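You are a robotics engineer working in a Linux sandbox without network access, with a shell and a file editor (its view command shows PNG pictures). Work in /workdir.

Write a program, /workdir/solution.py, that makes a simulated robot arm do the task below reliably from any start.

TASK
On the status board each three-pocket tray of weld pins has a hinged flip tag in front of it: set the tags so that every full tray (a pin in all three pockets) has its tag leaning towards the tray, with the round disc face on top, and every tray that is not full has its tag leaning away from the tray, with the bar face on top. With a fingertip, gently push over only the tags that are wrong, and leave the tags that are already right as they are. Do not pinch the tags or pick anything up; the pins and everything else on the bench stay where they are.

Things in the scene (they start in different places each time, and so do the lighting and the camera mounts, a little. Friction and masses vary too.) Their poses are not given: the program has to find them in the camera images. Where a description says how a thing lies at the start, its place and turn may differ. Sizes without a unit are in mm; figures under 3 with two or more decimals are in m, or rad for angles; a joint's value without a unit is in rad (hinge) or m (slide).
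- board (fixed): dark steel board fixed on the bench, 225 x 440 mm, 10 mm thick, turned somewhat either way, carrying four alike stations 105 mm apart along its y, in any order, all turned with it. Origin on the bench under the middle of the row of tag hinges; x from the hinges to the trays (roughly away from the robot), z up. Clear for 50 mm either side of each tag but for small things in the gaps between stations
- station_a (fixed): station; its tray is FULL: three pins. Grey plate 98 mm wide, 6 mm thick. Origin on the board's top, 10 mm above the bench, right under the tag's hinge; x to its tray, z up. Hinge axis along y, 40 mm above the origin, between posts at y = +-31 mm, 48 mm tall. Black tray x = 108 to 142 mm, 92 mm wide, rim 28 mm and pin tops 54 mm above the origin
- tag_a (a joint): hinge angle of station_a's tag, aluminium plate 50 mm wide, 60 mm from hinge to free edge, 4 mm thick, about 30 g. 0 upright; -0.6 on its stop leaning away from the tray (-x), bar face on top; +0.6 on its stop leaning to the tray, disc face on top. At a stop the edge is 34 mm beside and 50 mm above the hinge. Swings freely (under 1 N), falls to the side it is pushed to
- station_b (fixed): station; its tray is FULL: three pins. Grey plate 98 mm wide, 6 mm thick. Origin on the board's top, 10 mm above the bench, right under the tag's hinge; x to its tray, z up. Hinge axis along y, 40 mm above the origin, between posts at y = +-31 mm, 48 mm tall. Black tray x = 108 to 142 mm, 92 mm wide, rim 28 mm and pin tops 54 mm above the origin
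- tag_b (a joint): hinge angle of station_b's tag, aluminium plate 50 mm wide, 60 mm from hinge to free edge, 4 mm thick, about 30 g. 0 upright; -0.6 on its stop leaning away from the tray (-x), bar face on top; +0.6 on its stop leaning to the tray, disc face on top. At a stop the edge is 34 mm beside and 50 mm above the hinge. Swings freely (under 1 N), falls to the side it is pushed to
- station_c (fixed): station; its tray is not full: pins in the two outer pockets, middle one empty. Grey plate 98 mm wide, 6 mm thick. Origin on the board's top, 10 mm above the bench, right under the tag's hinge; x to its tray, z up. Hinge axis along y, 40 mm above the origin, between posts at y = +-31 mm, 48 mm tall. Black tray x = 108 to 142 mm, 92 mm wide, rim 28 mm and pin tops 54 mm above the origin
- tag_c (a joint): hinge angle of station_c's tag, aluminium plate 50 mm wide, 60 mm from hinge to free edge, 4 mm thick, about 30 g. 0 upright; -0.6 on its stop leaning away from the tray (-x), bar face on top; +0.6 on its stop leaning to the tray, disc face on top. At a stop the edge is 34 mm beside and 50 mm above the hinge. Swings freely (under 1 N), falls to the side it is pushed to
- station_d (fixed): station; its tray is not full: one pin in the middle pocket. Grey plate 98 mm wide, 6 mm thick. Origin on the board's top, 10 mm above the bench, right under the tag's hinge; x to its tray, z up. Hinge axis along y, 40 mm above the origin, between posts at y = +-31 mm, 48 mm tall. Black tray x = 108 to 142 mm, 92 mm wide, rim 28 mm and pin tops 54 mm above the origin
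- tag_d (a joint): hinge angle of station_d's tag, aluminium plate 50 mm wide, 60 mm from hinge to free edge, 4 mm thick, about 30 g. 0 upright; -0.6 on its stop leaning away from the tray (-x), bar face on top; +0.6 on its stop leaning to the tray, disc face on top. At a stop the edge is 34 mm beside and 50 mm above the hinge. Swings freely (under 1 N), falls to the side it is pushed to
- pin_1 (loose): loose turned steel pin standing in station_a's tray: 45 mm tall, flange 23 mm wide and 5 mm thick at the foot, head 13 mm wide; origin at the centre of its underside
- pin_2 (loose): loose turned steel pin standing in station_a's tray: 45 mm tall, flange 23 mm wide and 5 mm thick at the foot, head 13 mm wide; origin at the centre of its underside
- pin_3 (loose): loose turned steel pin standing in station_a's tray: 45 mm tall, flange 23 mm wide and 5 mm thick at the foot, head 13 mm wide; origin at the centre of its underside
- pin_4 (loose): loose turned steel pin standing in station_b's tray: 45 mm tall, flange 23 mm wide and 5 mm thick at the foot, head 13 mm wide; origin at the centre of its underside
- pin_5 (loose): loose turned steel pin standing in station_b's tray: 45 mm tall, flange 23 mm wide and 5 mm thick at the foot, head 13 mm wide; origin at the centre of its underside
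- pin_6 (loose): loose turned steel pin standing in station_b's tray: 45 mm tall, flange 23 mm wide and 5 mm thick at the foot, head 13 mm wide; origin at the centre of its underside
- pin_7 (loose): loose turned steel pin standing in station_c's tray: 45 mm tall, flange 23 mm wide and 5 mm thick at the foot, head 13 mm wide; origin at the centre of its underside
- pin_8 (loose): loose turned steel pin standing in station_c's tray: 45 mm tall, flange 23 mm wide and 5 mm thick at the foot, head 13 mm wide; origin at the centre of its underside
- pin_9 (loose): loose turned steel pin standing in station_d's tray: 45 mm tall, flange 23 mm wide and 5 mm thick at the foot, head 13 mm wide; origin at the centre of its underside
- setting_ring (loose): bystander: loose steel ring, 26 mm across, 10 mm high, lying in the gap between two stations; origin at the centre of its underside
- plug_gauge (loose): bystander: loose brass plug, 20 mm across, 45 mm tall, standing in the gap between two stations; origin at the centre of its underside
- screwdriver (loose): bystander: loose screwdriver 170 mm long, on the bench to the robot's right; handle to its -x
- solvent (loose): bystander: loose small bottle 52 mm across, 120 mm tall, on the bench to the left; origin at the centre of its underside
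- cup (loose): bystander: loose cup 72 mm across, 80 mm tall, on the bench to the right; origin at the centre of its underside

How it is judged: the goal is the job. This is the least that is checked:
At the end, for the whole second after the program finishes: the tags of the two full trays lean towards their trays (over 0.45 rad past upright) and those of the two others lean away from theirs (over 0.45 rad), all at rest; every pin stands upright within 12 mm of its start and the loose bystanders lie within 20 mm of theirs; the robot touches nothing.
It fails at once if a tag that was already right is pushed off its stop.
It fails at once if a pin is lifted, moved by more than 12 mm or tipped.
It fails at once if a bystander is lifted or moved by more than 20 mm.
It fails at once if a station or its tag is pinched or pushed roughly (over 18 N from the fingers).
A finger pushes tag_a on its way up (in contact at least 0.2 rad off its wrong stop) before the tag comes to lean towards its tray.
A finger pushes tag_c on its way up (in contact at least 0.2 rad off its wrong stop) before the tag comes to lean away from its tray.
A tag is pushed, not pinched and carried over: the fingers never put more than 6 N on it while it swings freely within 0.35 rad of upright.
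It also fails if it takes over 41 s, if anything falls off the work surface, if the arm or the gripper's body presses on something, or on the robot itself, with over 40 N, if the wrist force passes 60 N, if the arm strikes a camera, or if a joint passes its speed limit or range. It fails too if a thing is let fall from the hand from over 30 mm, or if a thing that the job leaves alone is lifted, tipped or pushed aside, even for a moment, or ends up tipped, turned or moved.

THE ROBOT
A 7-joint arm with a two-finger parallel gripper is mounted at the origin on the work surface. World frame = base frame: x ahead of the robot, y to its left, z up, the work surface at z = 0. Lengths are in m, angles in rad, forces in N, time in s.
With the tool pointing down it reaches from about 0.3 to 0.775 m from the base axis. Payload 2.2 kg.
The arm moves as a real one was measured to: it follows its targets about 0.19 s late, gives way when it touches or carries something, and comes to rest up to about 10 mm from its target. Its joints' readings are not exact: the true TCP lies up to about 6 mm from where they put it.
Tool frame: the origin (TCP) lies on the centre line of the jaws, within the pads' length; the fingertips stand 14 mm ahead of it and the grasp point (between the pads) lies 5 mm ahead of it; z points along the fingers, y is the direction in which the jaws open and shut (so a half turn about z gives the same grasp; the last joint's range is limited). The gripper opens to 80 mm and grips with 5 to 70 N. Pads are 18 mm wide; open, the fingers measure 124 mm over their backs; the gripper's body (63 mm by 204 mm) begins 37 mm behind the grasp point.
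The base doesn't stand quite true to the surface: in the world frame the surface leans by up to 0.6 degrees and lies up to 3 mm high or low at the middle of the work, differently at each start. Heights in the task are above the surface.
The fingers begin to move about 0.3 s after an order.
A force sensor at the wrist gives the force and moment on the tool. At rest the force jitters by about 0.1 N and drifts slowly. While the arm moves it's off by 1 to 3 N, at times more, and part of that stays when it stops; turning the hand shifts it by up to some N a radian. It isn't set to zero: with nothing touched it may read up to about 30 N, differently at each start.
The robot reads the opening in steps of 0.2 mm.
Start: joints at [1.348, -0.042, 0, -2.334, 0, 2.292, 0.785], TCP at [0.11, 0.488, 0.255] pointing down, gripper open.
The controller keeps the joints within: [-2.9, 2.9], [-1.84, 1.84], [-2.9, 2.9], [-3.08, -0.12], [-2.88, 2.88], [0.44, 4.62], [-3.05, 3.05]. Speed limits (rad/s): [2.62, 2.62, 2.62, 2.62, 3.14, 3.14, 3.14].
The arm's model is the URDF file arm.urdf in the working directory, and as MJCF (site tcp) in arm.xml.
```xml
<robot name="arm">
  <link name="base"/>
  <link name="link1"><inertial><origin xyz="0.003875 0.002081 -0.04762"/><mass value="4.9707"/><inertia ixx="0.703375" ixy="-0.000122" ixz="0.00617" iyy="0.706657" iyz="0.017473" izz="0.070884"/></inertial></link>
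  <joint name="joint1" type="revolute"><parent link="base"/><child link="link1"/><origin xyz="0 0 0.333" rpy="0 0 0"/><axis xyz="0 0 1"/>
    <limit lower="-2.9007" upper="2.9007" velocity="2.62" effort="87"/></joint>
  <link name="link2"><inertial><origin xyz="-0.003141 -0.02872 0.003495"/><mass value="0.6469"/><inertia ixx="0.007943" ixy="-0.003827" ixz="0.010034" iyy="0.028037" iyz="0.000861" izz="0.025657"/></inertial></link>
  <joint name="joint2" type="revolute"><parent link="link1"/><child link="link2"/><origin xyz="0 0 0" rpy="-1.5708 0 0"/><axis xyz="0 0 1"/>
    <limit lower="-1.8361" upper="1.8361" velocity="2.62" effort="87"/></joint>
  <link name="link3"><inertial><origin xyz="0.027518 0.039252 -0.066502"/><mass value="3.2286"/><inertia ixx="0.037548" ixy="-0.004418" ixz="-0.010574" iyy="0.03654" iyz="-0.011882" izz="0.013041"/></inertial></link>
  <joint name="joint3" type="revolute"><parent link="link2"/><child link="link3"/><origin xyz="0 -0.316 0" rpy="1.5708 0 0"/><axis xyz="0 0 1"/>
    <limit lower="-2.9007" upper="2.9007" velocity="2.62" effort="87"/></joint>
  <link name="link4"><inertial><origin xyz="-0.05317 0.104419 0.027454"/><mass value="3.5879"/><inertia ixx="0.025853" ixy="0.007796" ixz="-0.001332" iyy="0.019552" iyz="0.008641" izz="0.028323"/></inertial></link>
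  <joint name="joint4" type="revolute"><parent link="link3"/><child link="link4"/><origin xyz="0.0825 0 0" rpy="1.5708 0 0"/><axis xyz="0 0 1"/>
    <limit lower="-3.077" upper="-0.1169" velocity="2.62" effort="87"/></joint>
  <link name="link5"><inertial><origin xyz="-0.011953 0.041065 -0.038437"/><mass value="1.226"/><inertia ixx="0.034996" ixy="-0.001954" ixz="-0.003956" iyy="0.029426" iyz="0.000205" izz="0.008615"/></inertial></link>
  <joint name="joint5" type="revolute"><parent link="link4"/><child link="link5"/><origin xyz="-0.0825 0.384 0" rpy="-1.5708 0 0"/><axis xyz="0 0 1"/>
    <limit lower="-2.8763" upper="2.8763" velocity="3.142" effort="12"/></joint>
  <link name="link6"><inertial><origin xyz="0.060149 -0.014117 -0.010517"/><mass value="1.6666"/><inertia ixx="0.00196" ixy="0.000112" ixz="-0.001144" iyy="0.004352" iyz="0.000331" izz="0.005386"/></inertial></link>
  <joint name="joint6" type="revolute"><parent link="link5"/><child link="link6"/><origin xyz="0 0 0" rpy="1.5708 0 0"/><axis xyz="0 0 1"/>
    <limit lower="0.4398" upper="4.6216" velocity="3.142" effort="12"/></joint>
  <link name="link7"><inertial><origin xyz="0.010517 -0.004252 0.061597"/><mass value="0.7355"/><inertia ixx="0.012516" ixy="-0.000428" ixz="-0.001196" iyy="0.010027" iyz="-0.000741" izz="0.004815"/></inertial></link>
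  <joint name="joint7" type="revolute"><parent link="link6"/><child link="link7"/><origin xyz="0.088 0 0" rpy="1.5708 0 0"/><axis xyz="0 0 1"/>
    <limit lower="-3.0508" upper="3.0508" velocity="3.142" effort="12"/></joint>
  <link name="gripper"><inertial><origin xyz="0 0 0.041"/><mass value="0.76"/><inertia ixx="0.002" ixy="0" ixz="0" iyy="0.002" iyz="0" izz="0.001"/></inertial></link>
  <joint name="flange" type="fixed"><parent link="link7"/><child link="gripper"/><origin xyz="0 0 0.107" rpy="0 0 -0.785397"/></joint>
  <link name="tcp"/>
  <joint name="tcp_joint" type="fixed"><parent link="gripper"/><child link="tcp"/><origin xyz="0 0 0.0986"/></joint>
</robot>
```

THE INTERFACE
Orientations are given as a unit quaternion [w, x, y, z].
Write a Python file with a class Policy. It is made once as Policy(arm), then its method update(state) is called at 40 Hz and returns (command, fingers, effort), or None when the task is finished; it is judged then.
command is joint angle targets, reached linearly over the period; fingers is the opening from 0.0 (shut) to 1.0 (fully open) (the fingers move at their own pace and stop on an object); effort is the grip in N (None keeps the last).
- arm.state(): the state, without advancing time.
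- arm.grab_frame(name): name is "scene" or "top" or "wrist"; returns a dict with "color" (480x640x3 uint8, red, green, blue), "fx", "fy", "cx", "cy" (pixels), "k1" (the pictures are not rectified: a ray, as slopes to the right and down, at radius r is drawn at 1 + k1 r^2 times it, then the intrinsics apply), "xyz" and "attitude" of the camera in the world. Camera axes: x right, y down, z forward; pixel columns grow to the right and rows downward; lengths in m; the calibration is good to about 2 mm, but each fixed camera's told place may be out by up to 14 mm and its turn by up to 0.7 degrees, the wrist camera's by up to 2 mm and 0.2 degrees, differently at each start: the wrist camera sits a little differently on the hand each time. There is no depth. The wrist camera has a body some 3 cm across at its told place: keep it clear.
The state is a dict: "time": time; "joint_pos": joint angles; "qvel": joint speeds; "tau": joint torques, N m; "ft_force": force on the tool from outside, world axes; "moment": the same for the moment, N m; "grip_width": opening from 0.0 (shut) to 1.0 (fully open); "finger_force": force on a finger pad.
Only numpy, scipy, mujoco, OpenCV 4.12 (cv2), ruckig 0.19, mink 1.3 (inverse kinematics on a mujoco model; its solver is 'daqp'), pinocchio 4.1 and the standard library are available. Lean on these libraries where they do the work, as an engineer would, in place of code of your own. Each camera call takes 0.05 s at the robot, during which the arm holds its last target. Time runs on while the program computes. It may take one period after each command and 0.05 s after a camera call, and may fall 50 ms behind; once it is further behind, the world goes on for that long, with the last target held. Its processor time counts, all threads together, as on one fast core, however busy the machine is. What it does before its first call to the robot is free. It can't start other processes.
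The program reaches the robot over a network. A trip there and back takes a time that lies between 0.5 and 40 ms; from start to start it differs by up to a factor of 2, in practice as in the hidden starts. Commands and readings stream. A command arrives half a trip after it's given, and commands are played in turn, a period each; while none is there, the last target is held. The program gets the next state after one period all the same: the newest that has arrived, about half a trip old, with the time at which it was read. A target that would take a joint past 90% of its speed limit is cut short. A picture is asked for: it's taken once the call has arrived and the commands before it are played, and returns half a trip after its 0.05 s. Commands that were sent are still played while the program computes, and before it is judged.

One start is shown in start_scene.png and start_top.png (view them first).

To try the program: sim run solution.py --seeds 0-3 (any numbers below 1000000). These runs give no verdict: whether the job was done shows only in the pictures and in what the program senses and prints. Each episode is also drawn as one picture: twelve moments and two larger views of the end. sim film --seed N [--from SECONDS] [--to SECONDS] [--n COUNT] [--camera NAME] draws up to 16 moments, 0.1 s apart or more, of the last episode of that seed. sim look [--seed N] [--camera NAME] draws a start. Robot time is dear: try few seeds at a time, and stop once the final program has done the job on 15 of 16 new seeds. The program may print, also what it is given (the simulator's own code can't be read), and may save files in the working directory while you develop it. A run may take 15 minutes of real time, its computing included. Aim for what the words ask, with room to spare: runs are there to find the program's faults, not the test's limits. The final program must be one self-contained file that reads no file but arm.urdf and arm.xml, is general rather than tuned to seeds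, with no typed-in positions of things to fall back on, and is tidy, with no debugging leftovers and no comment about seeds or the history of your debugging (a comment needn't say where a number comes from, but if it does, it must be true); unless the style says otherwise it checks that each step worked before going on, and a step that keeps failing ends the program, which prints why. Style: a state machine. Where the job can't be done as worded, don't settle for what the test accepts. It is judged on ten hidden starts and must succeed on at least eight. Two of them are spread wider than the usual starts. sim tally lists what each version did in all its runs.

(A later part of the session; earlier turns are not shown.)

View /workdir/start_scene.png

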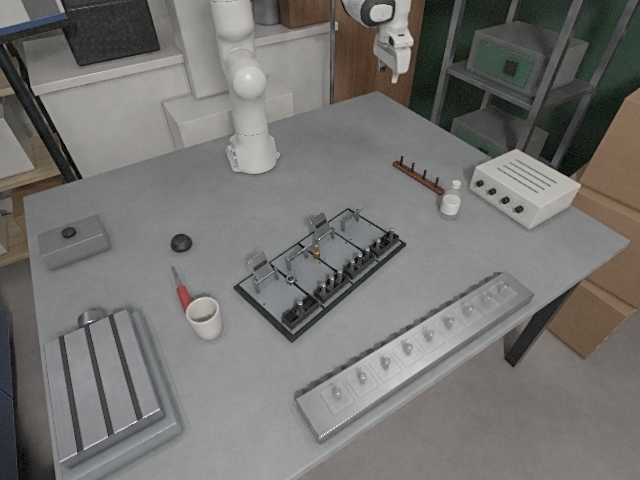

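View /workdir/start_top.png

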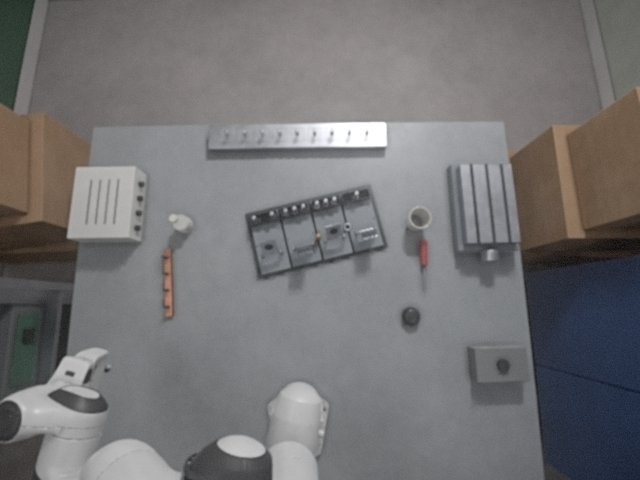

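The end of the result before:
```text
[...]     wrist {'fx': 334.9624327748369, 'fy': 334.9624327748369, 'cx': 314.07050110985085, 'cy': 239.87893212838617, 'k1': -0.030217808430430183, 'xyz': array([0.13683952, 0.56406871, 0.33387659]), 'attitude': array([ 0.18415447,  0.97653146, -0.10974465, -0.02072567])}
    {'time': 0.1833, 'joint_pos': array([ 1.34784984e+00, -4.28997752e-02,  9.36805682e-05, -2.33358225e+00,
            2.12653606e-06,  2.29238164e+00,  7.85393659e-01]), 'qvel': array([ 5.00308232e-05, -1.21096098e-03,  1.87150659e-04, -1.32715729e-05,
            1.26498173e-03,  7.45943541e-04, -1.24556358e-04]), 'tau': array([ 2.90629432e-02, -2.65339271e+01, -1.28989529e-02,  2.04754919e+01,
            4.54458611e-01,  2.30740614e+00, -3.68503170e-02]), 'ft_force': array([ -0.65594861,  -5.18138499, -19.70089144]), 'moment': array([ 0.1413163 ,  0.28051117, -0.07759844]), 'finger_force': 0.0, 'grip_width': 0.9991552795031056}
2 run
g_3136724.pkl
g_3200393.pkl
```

```bash
cd /workdir; cat > t.py <<'E'
import pickle,numpy as np,mujoco,cv2,glob
from scipy.spatial.transform import Rotation as Ro
np.set_printoptions(precision=4,suppress=True)
m=mujoco.MjModel.from_xml_path('arm.xml');D=mujoco.MjData(m)
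o=[]
for f in sorted(glob.glob('data/g_*')):
    d=pickle.load(open(f,'rb'))
    D.qpos[:]=d['state']['joint_pos'];mujoco.mj_forward(m,D)
    p=D.site_xpos[0];R=D.site_xmat[0].reshape(3,3)
    w=d['wrist'];Rc=Ro.from_quat(np.roll(w['attitude'],-1)).as_matrix()
    print(p,R,R.T@(w['xyz']-p),R.T@Rc,sep='\n')
    w=d['top'];Rc=Ro.from_quat(np.roll(w['attitude'],-1)).as_matrix()
    X,Y=np.meshgrid(np.arange(.85,.25,-.001),np.arange(.45,-.45,-.001),indexing='ij')
    P=(np.stack([X,Y,X*0+.012],-1)-w['xyz'])@Rc
    u=P[...,:2]/P[...,2:];u*=1+w['k1']*(u**2).sum(-1,keepdims=True)
    o.append(cv2.remap(w['color'][...,::-1],np.float32(u[...,0]*w['fx']+w['cx']),np.float32(u[...,1]*w['fy']+w['cy']),cv2.INTER_CUBIC))
cv2.imwrite('m.png',np.hstack(o))
E
python t.py
```

View /workdir/m.png

```text
[0.1105 0.488  0.2557]
[[ 0.221   0.9753  0.0004]
 [ 0.9753 -0.221   0.0017]
 [ 0.0017 -0.     -1.    ]]
[ 0.0802  0.0088 -0.0781]
[[-0.001  -0.9307 -0.3658]
 [ 1.     -0.0009 -0.0004]
 [ 0.0001 -0.3658  0.9307]]
[0.1106 0.488  0.2557]
[[ 0.221   0.9753  0.0004]
 [ 0.9753 -0.221   0.0017]
 [ 0.0017 -0.     -1.    ]]
[ 0.0802  0.0088 -0.0781]
[[-0.001  -0.9307 -0.3658]
 [ 1.     -0.0009 -0.0004]
 [ 0.0001 -0.3658  0.9307]]
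```

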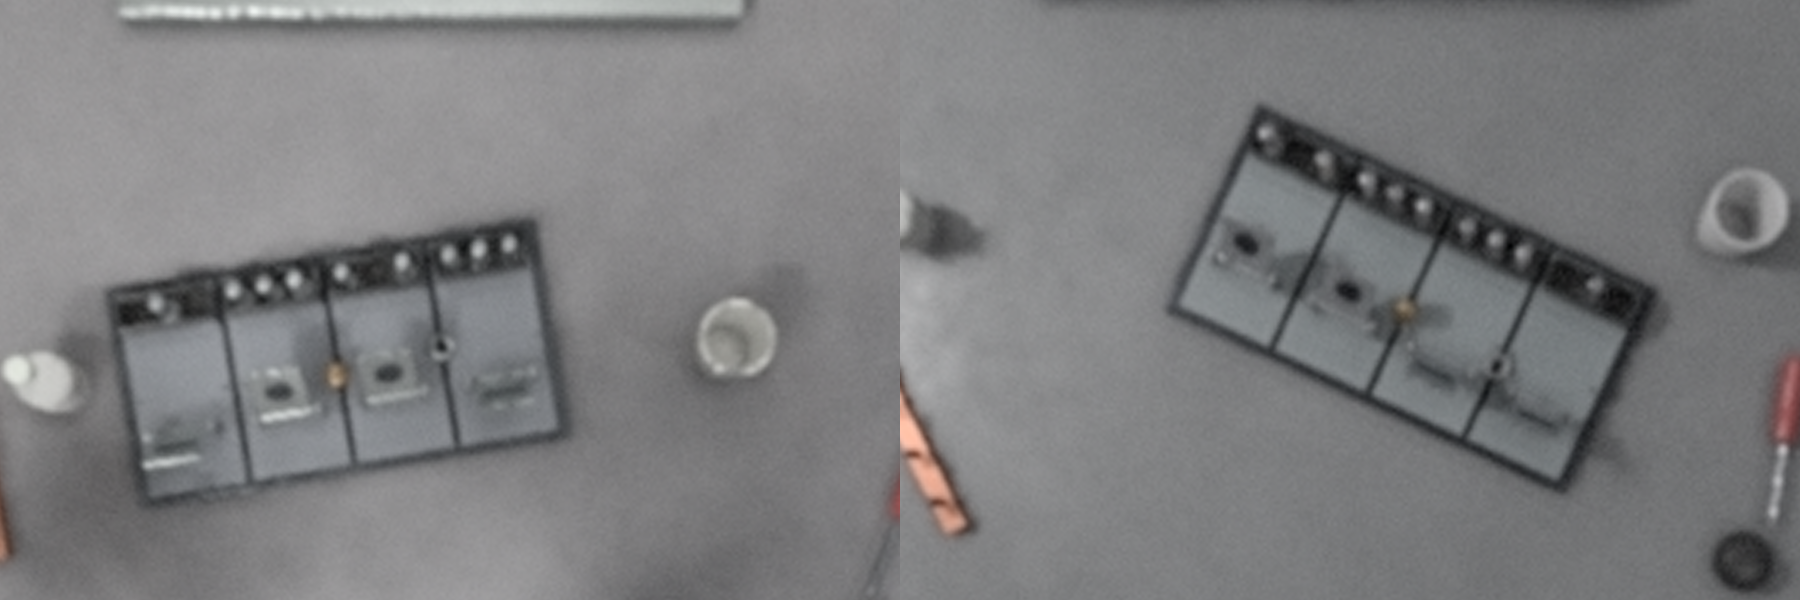

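```bash
cd /workdir; cat > collect.py <<'E'
import pickle,time,cv2,mink,mujoco,numpy as np
from scipy.spatial.transform import Rotation
cv2.setNumThreads(1)
def rz(a): return Rotation.from_euler('z',a).as_matrix()
class View:
    def __init__(s,f):
        s.f=f;s.R=Rotation.from_quat(np.roll(f['attitude'],-1)).as_matrix();s.p=np.array(f['xyz'])
        s.g=cv2.cvtColor(f['color'],cv2.COLOR_RGB2GRAY).astype(np.float32)
    def project(s,P):
        f=s.f;c=(P-s.p)@s.R;u=c[...,:2]/c[...,2:];u=u*(1+f['k1']*(u**2).sum(-1,keepdims=True))
        return u*[f['fx'],f['fy']]+[f['cx'],f['cy']]
    def sample(s,P,img=None):
        return cv2.remap(s.g if img is None else img,s.project(P).astype(np.float32),None,cv2.INTER_LINEAR,borderMode=cv2.BORDER_REPLICATE)
def grid(xs,ys,z):
    X,Y=np.meshgrid(xs,ys,indexing='ij');return np.stack([X,Y,X*0+z],-1)
def find(v):
    st=.004
    G=grid(np.arange(-.0895,.174,.001),np.arange(-.2395,.24,.001),0);x,y=G[...,0],G[...,1]
    T=np.ones(x.shape,np.float32);T[(x>-.07)&(x<.155)&(abs(y)<.22)]=.3
    for c in (np.arange(4)-1.5)*.105: T[(x>-.06)&(x<.108)&(abs(y-c)<.049)]=.9
    T=cv2.resize(T,None,fx=.25,fy=.25,interpolation=cv2.INTER_AREA);T=cv2.GaussianBlur(T,(0,0),.8)
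    a=np.arange(-.5,.5,st);G=grid(a,a,.016);best=(-1,);c=np.array([.55,0,0])
    for yaw in np.radians(np.arange(-60,61,2)):
        r=cv2.matchTemplate(v.sample(G@rz(yaw).T+c),T,cv2.TM_CCOEFF_NORMED);_,m,_,(j,i)=cv2.minMaxLoc(r)
        if m>best[0]:best=(m,rz(yaw)@[a[i]+.088,a[j]+.238,0]+c,yaw)
    return best
class Policy:
    def __init__(s,arm):
        s.m=mujoco.MjModel.from_xml_path('arm.xml');s.c=mink.Configuration(s.m);s.arm=arm;s.g=s.run();s.log=[]
    def fk(s,q):
        s.c.update(q);T=s.c.get_transform_frame_to_world('tcp','site');return T.translation(),T.rotation().as_matrix()
    def ik(s,p,R,q):
        s.c.update(q);t=mink.FrameTask('tcp','site',1,.5,lm_damping=.1);t.set_target(mink.SE3.from_rotation_and_translation(mink.SO3.from_matrix(R),p))
        po=mink.PostureTask(s.m,[0,0,.05,0,0,0,0]);po.set_target(np.zeros(7))
        for i in range(40): s.c.integrate_inplace(mink.solve_ik(s.c,[t,po],1,'daqp',1e-4),1)
        return s.c.q
    def run(s):
        d={n:s.arm.grab_frame(n) for n in('top','scene','wrist')}
        q=s.st['joint_pos'];p,R=s.fk(q);w=View(d['wrist']);Rm=R.T@w.R;pm=R.T@(w.p-p)
        sc,o,yaw=find(View(d['top']));print(sc,o,yaw);d['board']=(o,yaw);d['views']=[]
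        Rc=rz(yaw)@np.array([[0,-1,0],[-1,0,0],[0,0,-1.]]);Rt=Rc@Rm.T
        for cam,T in(([0,0,.32],2.5),([.11,0,.32],1.)):
            pt=o+rz(yaw)@cam-Rt@pm
            q1=s.ik(pt,Rt,q)
            for u in np.linspace(0,1,int(T*40)): yield q+(q1-q)*(10*u**3-15*u**4+6*u**5)
            q=q1
            for i in range(24): yield q
            print(s.st['time'],s.fk(s.st['joint_pos'])[0]-pt,s.st['joint_pos']-q)
            d['views'].append(s.arm.grab_frame('wrist'))
        d['log']=s.log
        pickle.dump(d,open('data/c_%d.pkl'%(abs(d['top']['xyz'][0])*1e7),'wb'))
    def update(s,st):
        s.st=st;q=next(s.g,None);s.log.append((st,q))
        return None if q is None else (q,0.,10.)
E
sim run collect.py --seeds 0-3; python -c "
import pickle,glob,cv2,numpy as np
D=[pickle.load(open(f,'rb')) for f in sorted(glob.glob('data/c_*'))]
cv2.imwrite('m.png',np.vstack([np.hstack([v['color'][...,::-1] for v in d['views']]) for d in D]))"
```

View /workdir/m.png

```text
seed 0: ran (6.55 s, 0.23 s of it while the program computed)
  peaks (forces smoothed over 0.04 s; joint_speed as a share of its limit): {'wrist_N': 1.16, 'joint_speed': 0.44}
  printed:
    0.8436272740364075 [ 0.56311515 -0.09915641  0.        ] -0.06981317007977318
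    3.5083 [0.00274843 0.00062655 0.00317604] [ 0.01033808 -0.00045851 -0.0117923   0.01770246 -0.02596601 -0.03213791
      0.02080545]
    5.175 [-0.00099989 -0.0008666   0.00202542] [ 0.00199796 -0.00745446 -0.0021663  -0.01354381  0.02166294  0.02343353
     -0.02754347]
seed 1: ran (6.55 s, 0.24 s of it while the program computed)
  peaks (forces smoothed over 0.04 s; joint_speed as a share of its limit): {'wrist_N': 0.97, 'joint_speed': 0.32}
  printed:
    0.7361132502555847 [0.44215184 0.10486551 0.        ] 0.17453292519943295
    3.5167 [ 0.00518928  0.00131028 -0.00095833] [ 0.01320177  0.02071156 -0.01032326  0.02692981  0.02248235 -0.02650775
     -0.02695841]
    5.1833 [-0.0013166  0.0002654  0.0013588] [ 0.00999688 -0.00650808 -0.01032271 -0.00670387 -0.01365141  0.00619856
      0.01876114]
seed 2: ran (6.54 s, 0.23 s of it while the program computed)
  peaks (forces smoothed over 0.04 s; joint_speed as a share of its limit): {'wrist_N': 1.04, 'joint_speed': 0.4}
  printed:
    0.7596221566200256 [ 0.50976531 -0.04119672  0.        ] -0.4188790204786391
    3.5083 [ 0.00575206 -0.00047169 -0.00131426] [ 0.01508747  0.02037963 -0.00863955  0.02769951  0.02236203 -0.02811265
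     -0.02487791]
    5.175 [-0.00108295  0.00028273  0.00149151] [ 0.00612621 -0.00660524 -0.00863233 -0.00937616 -0.02779341  0.01442342
      0.02768255]
seed 3: ran (6.54 s, 0.25 s of it while the program computed)
  peaks (forces smoothed over 0.04 s; joint_speed as a share of its limit): {'wrist_N': 0.98, 'joint_speed': 0.36}
  printed:
    0.6340909004211426 [0.58821879 0.05106196 0.        ] 0.20943951023931956
    3.525 [0.00178938 0.00065617 0.00422301] [ 0.00960916 -0.00433901 -0.01217624  0.01548778 -0.02673096 -0.03336547
      0.02273166]
    5.1833 [-0.0007587  -0.00203615  0.00216176] [-0.00102058 -0.00815461 -0.00070297 -0.01428237  0.02119105  0.02328255
     -0.02815011]
seed 0 drawn, picture: /workdir/pics/film_6_0.png
seed 1 drawn, picture: /workdir/pics/film_6_1.png
seed 2 drawn, picture: /workdir/pics/film_6_2.png
seed 3 drawn, picture: /workdir/pics/film_6_3.png
4 run
```

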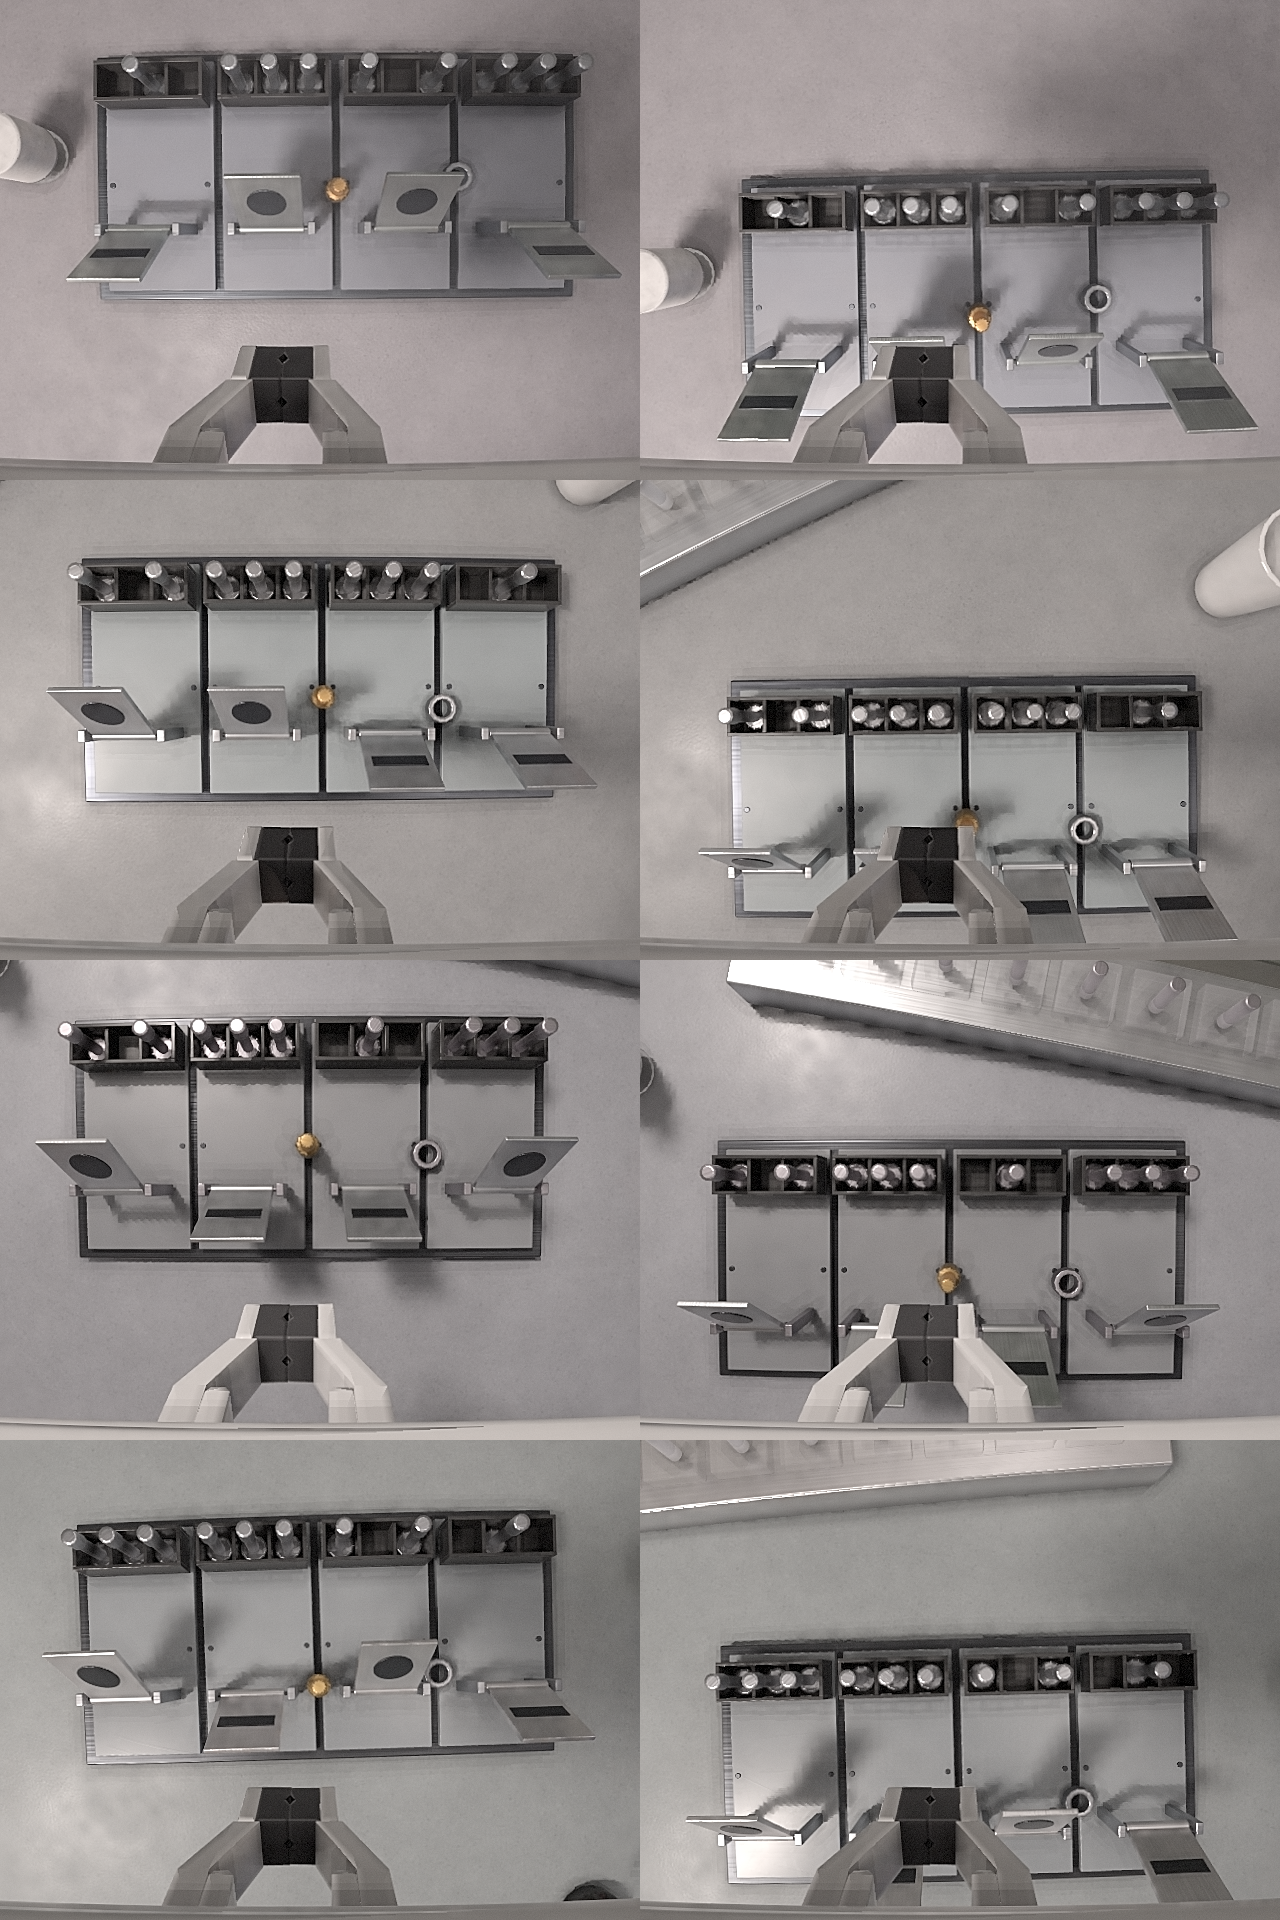

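```bash
cd /workdir; cat > t.py <<'E'
from collect import *
import glob
from scipy.optimize import least_squares
np.set_printoptions(precision=4,suppress=True)
SY=(np.arange(4)-1.5)*.105
E=[]
def edge(a,b,n,k,g):
    for p in np.linspace(a,b,k):E.append((p,n,g))
for s in(-1,1):
    edge([-.06,s*.22,.01],[.1,s*.22,.01],[0,s,0],16,0)
    for c in SY: edge([-.05,c+s*.049,.016],[.1,c+s*.049,.016],[0,-s,0],12,1)
edge([-.07,-.21,.01],[-.07,.21,.01],[-1,0,0],40,2)
edge([.155,-.21,.01],[.155,.21,.01],[1,0,0],40,3)
for c in SY:
    edge([-.062,c-.04,.016],[-.062,c+.04,.016],[1,0,0],8,4)
    edge([.108,c-.04,.016],[.108,c+.04,.016],[-1,0,0],8,5)
P,N,Gp=[np.array(a) for a in zip(*E)]
def W(x,P): return P@Rotation.from_euler('xyz',x[3:]).as_matrix().T+x[:3]
out=[]
for f in sorted(glob.glob('data/c_*')):
    d=pickle.load(open(f,'rb'));o,yaw=d['board'];row=[];print(o,yaw)
    for k,fr in enumerate(d['views']):
        v=View(fr)
        if k==0:
            sc,o,yaw=find(v);x=np.r_[o,0,0,yaw];print(sc,x)
        img=cv2.GaussianBlur(np.log(v.g+10),(0,0),1)
        for rng in(.008,.005,.003,.003):
            t=np.arange(-rng,rng+1e-6,.00025)
            S=v.sample(W(x,P[:,None]+N[:,None]*t[:,None]),img);g=S[:,6:]-S[:,:-6];off=t[3:-3][g.argmax(1)];ok=g.max(1)>.1
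            px=v.project(W(x,P+N*off[:,None]));n=v.project(W(x,P+N*(off[:,None]+.001)))-px;n/=np.linalg.norm(n,axis=1)[:,None]
            use=ok&(Gp<3+k)
            r=least_squares(lambda x:np.r_[((v.project(W(x,P))-px)*n).sum(1)[use],x[3:5]/.01],x,loss='cauchy',f_scale=.7);x=r.x
        print(x,[round(np.median(off[ok&(Gp==g)])*1e3,2) for g in range(6)],(abs(r.fun)<1).mean())
        for z in ((.016,.05) if k==0 else (.064,)):
            G=grid(np.arange(.17,-.09,-.0007),np.arange(.24,-.24,-.0007),z)
            im=v.sample(W(x,G),np.ascontiguousarray(fr['color'][...,::-1]))
            for xx in(0,.125): im[int(round((.17-xx)/.0007)),::3]=(0,0,255)
            if k:
              for c in SY:
                for dy in(-.03,0,.03): im[:110:3,int(round((.24-c-dy)/.0007))]=(0,0,255)
            row.append(im)
        if k==0:
            tg=[]
            for c in SY:
                for a in(-.6,.6):
                    G=grid(np.arange(.07,-.005,-.0005),np.arange(.035,-.035,-.0005),0);r_=G[...,0];h=.002*np.sign(a)
                    Q=np.stack([r_*np.sin(a)-h*np.cos(a),G[...,1]+c,.05+r_*np.cos(a)+h*np.sin(a)],-1)
                    im=v.sample(W(x,Q),np.ascontiguousarray(fr['color'][...,::-1]));im[::20,10::20]=(0,0,255);tg.append(im)
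    row=np.hstack(row);tg=np.hstack(tg);out+=[row,np.pad(tg,((0,0),(0,row.shape[1]-tg.shape[1]),(0,0)))]
cv2.imwrite('m.png',np.vstack(out));cv2.imwrite('m2.png',cv2.resize(np.vstack(out[1::2])[:,:1130],None,fx=1.7,fy=1.7))
E
python t.py
```

View /workdir/m.png

View /workdir/m2.png

```text
[0.4422 0.1049 0.    ] 0.17453292519943295
0.6003881692886353 [0.4607 0.0919 0.     0.     0.     0.1745]
[ 0.4622  0.0897  0.0032 -0.005  -0.003   0.1904] [np.float64(-0.75), np.float64(0.0), np.float64(0.0), np.float64(-0.5), np.float64(2.0), np.float64(-2.0)] 0.9343065693430657
[ 0.4627  0.0868  0.0016 -0.0065 -0.012   0.1896] [np.float64(-0.25), np.float64(0.0), np.float64(-0.25), np.float64(0.0), np.float64(1.5), np.float64(0.5)] 0.864516129032258
[ 0.5098 -0.0412  0.    ] -0.4188790204786391
0.6311853528022766 [ 0.5029 -0.0469  0.      0.      0.     -0.4189]
[ 0.5043 -0.0466  0.0013  0.0046 -0.0006 -0.4092] [np.float64(-0.25), np.float64(-0.25), np.float64(0.0), np.float64(-0.5), np.float64(1.75), np.float64(-2.25)] 0.8671328671328671
[ 0.5032 -0.0496 -0.0003  0.0025 -0.0174 -0.4093] [np.float64(0.0), np.float64(-0.25), np.float64(-0.25), np.float64(0.0), np.float64(1.25), np.float64(1.75)] 0.8466666666666667
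[0.5882 0.0511 0.    ] 0.20943951023931956
0.6131353378295898 [0.5991 0.0575 0.     0.     0.     0.2094]
[ 0.5982  0.0586  0.0017 -0.0105 -0.0229  0.2167] [np.float64(-0.25), np.float64(-0.25), np.float64(0.0), np.float64(2.0), np.float64(-2.25), np.float64(1.38)] 0.8311688311688312
[ 0.6016  0.0565  0.0006 -0.01   -0.0288  0.213 ] [np.float64(-0.25), np.float64(-0.25), np.float64(-0.25), np.float64(0.0), np.float64(1.75), np.float64(1.0)] 0.8268156424581006
[ 0.5631 -0.0992  0.    ] -0.06981317007977318
0.6643081307411194 [ 0.5584 -0.1024  0.      0.      0.     -0.0349]
[ 0.5596 -0.102   0.0054 -0.0037 -0.0032 -0.0349] [np.float64(-0.5), np.float64(-0.25), np.float64(0.0), np.float64(-0.25), np.float64(1.75), np.float64(0.38)] 0.8767123287671232
[ 0.5591 -0.1048  0.004  -0.0033 -0.0175 -0.0353] [np.float64(-0.25), np.float64(0.0), np.float64(-0.25), np.float64(-0.25), np.float64(1.0), np.float64(2.25)] 0.8109756097560976
```

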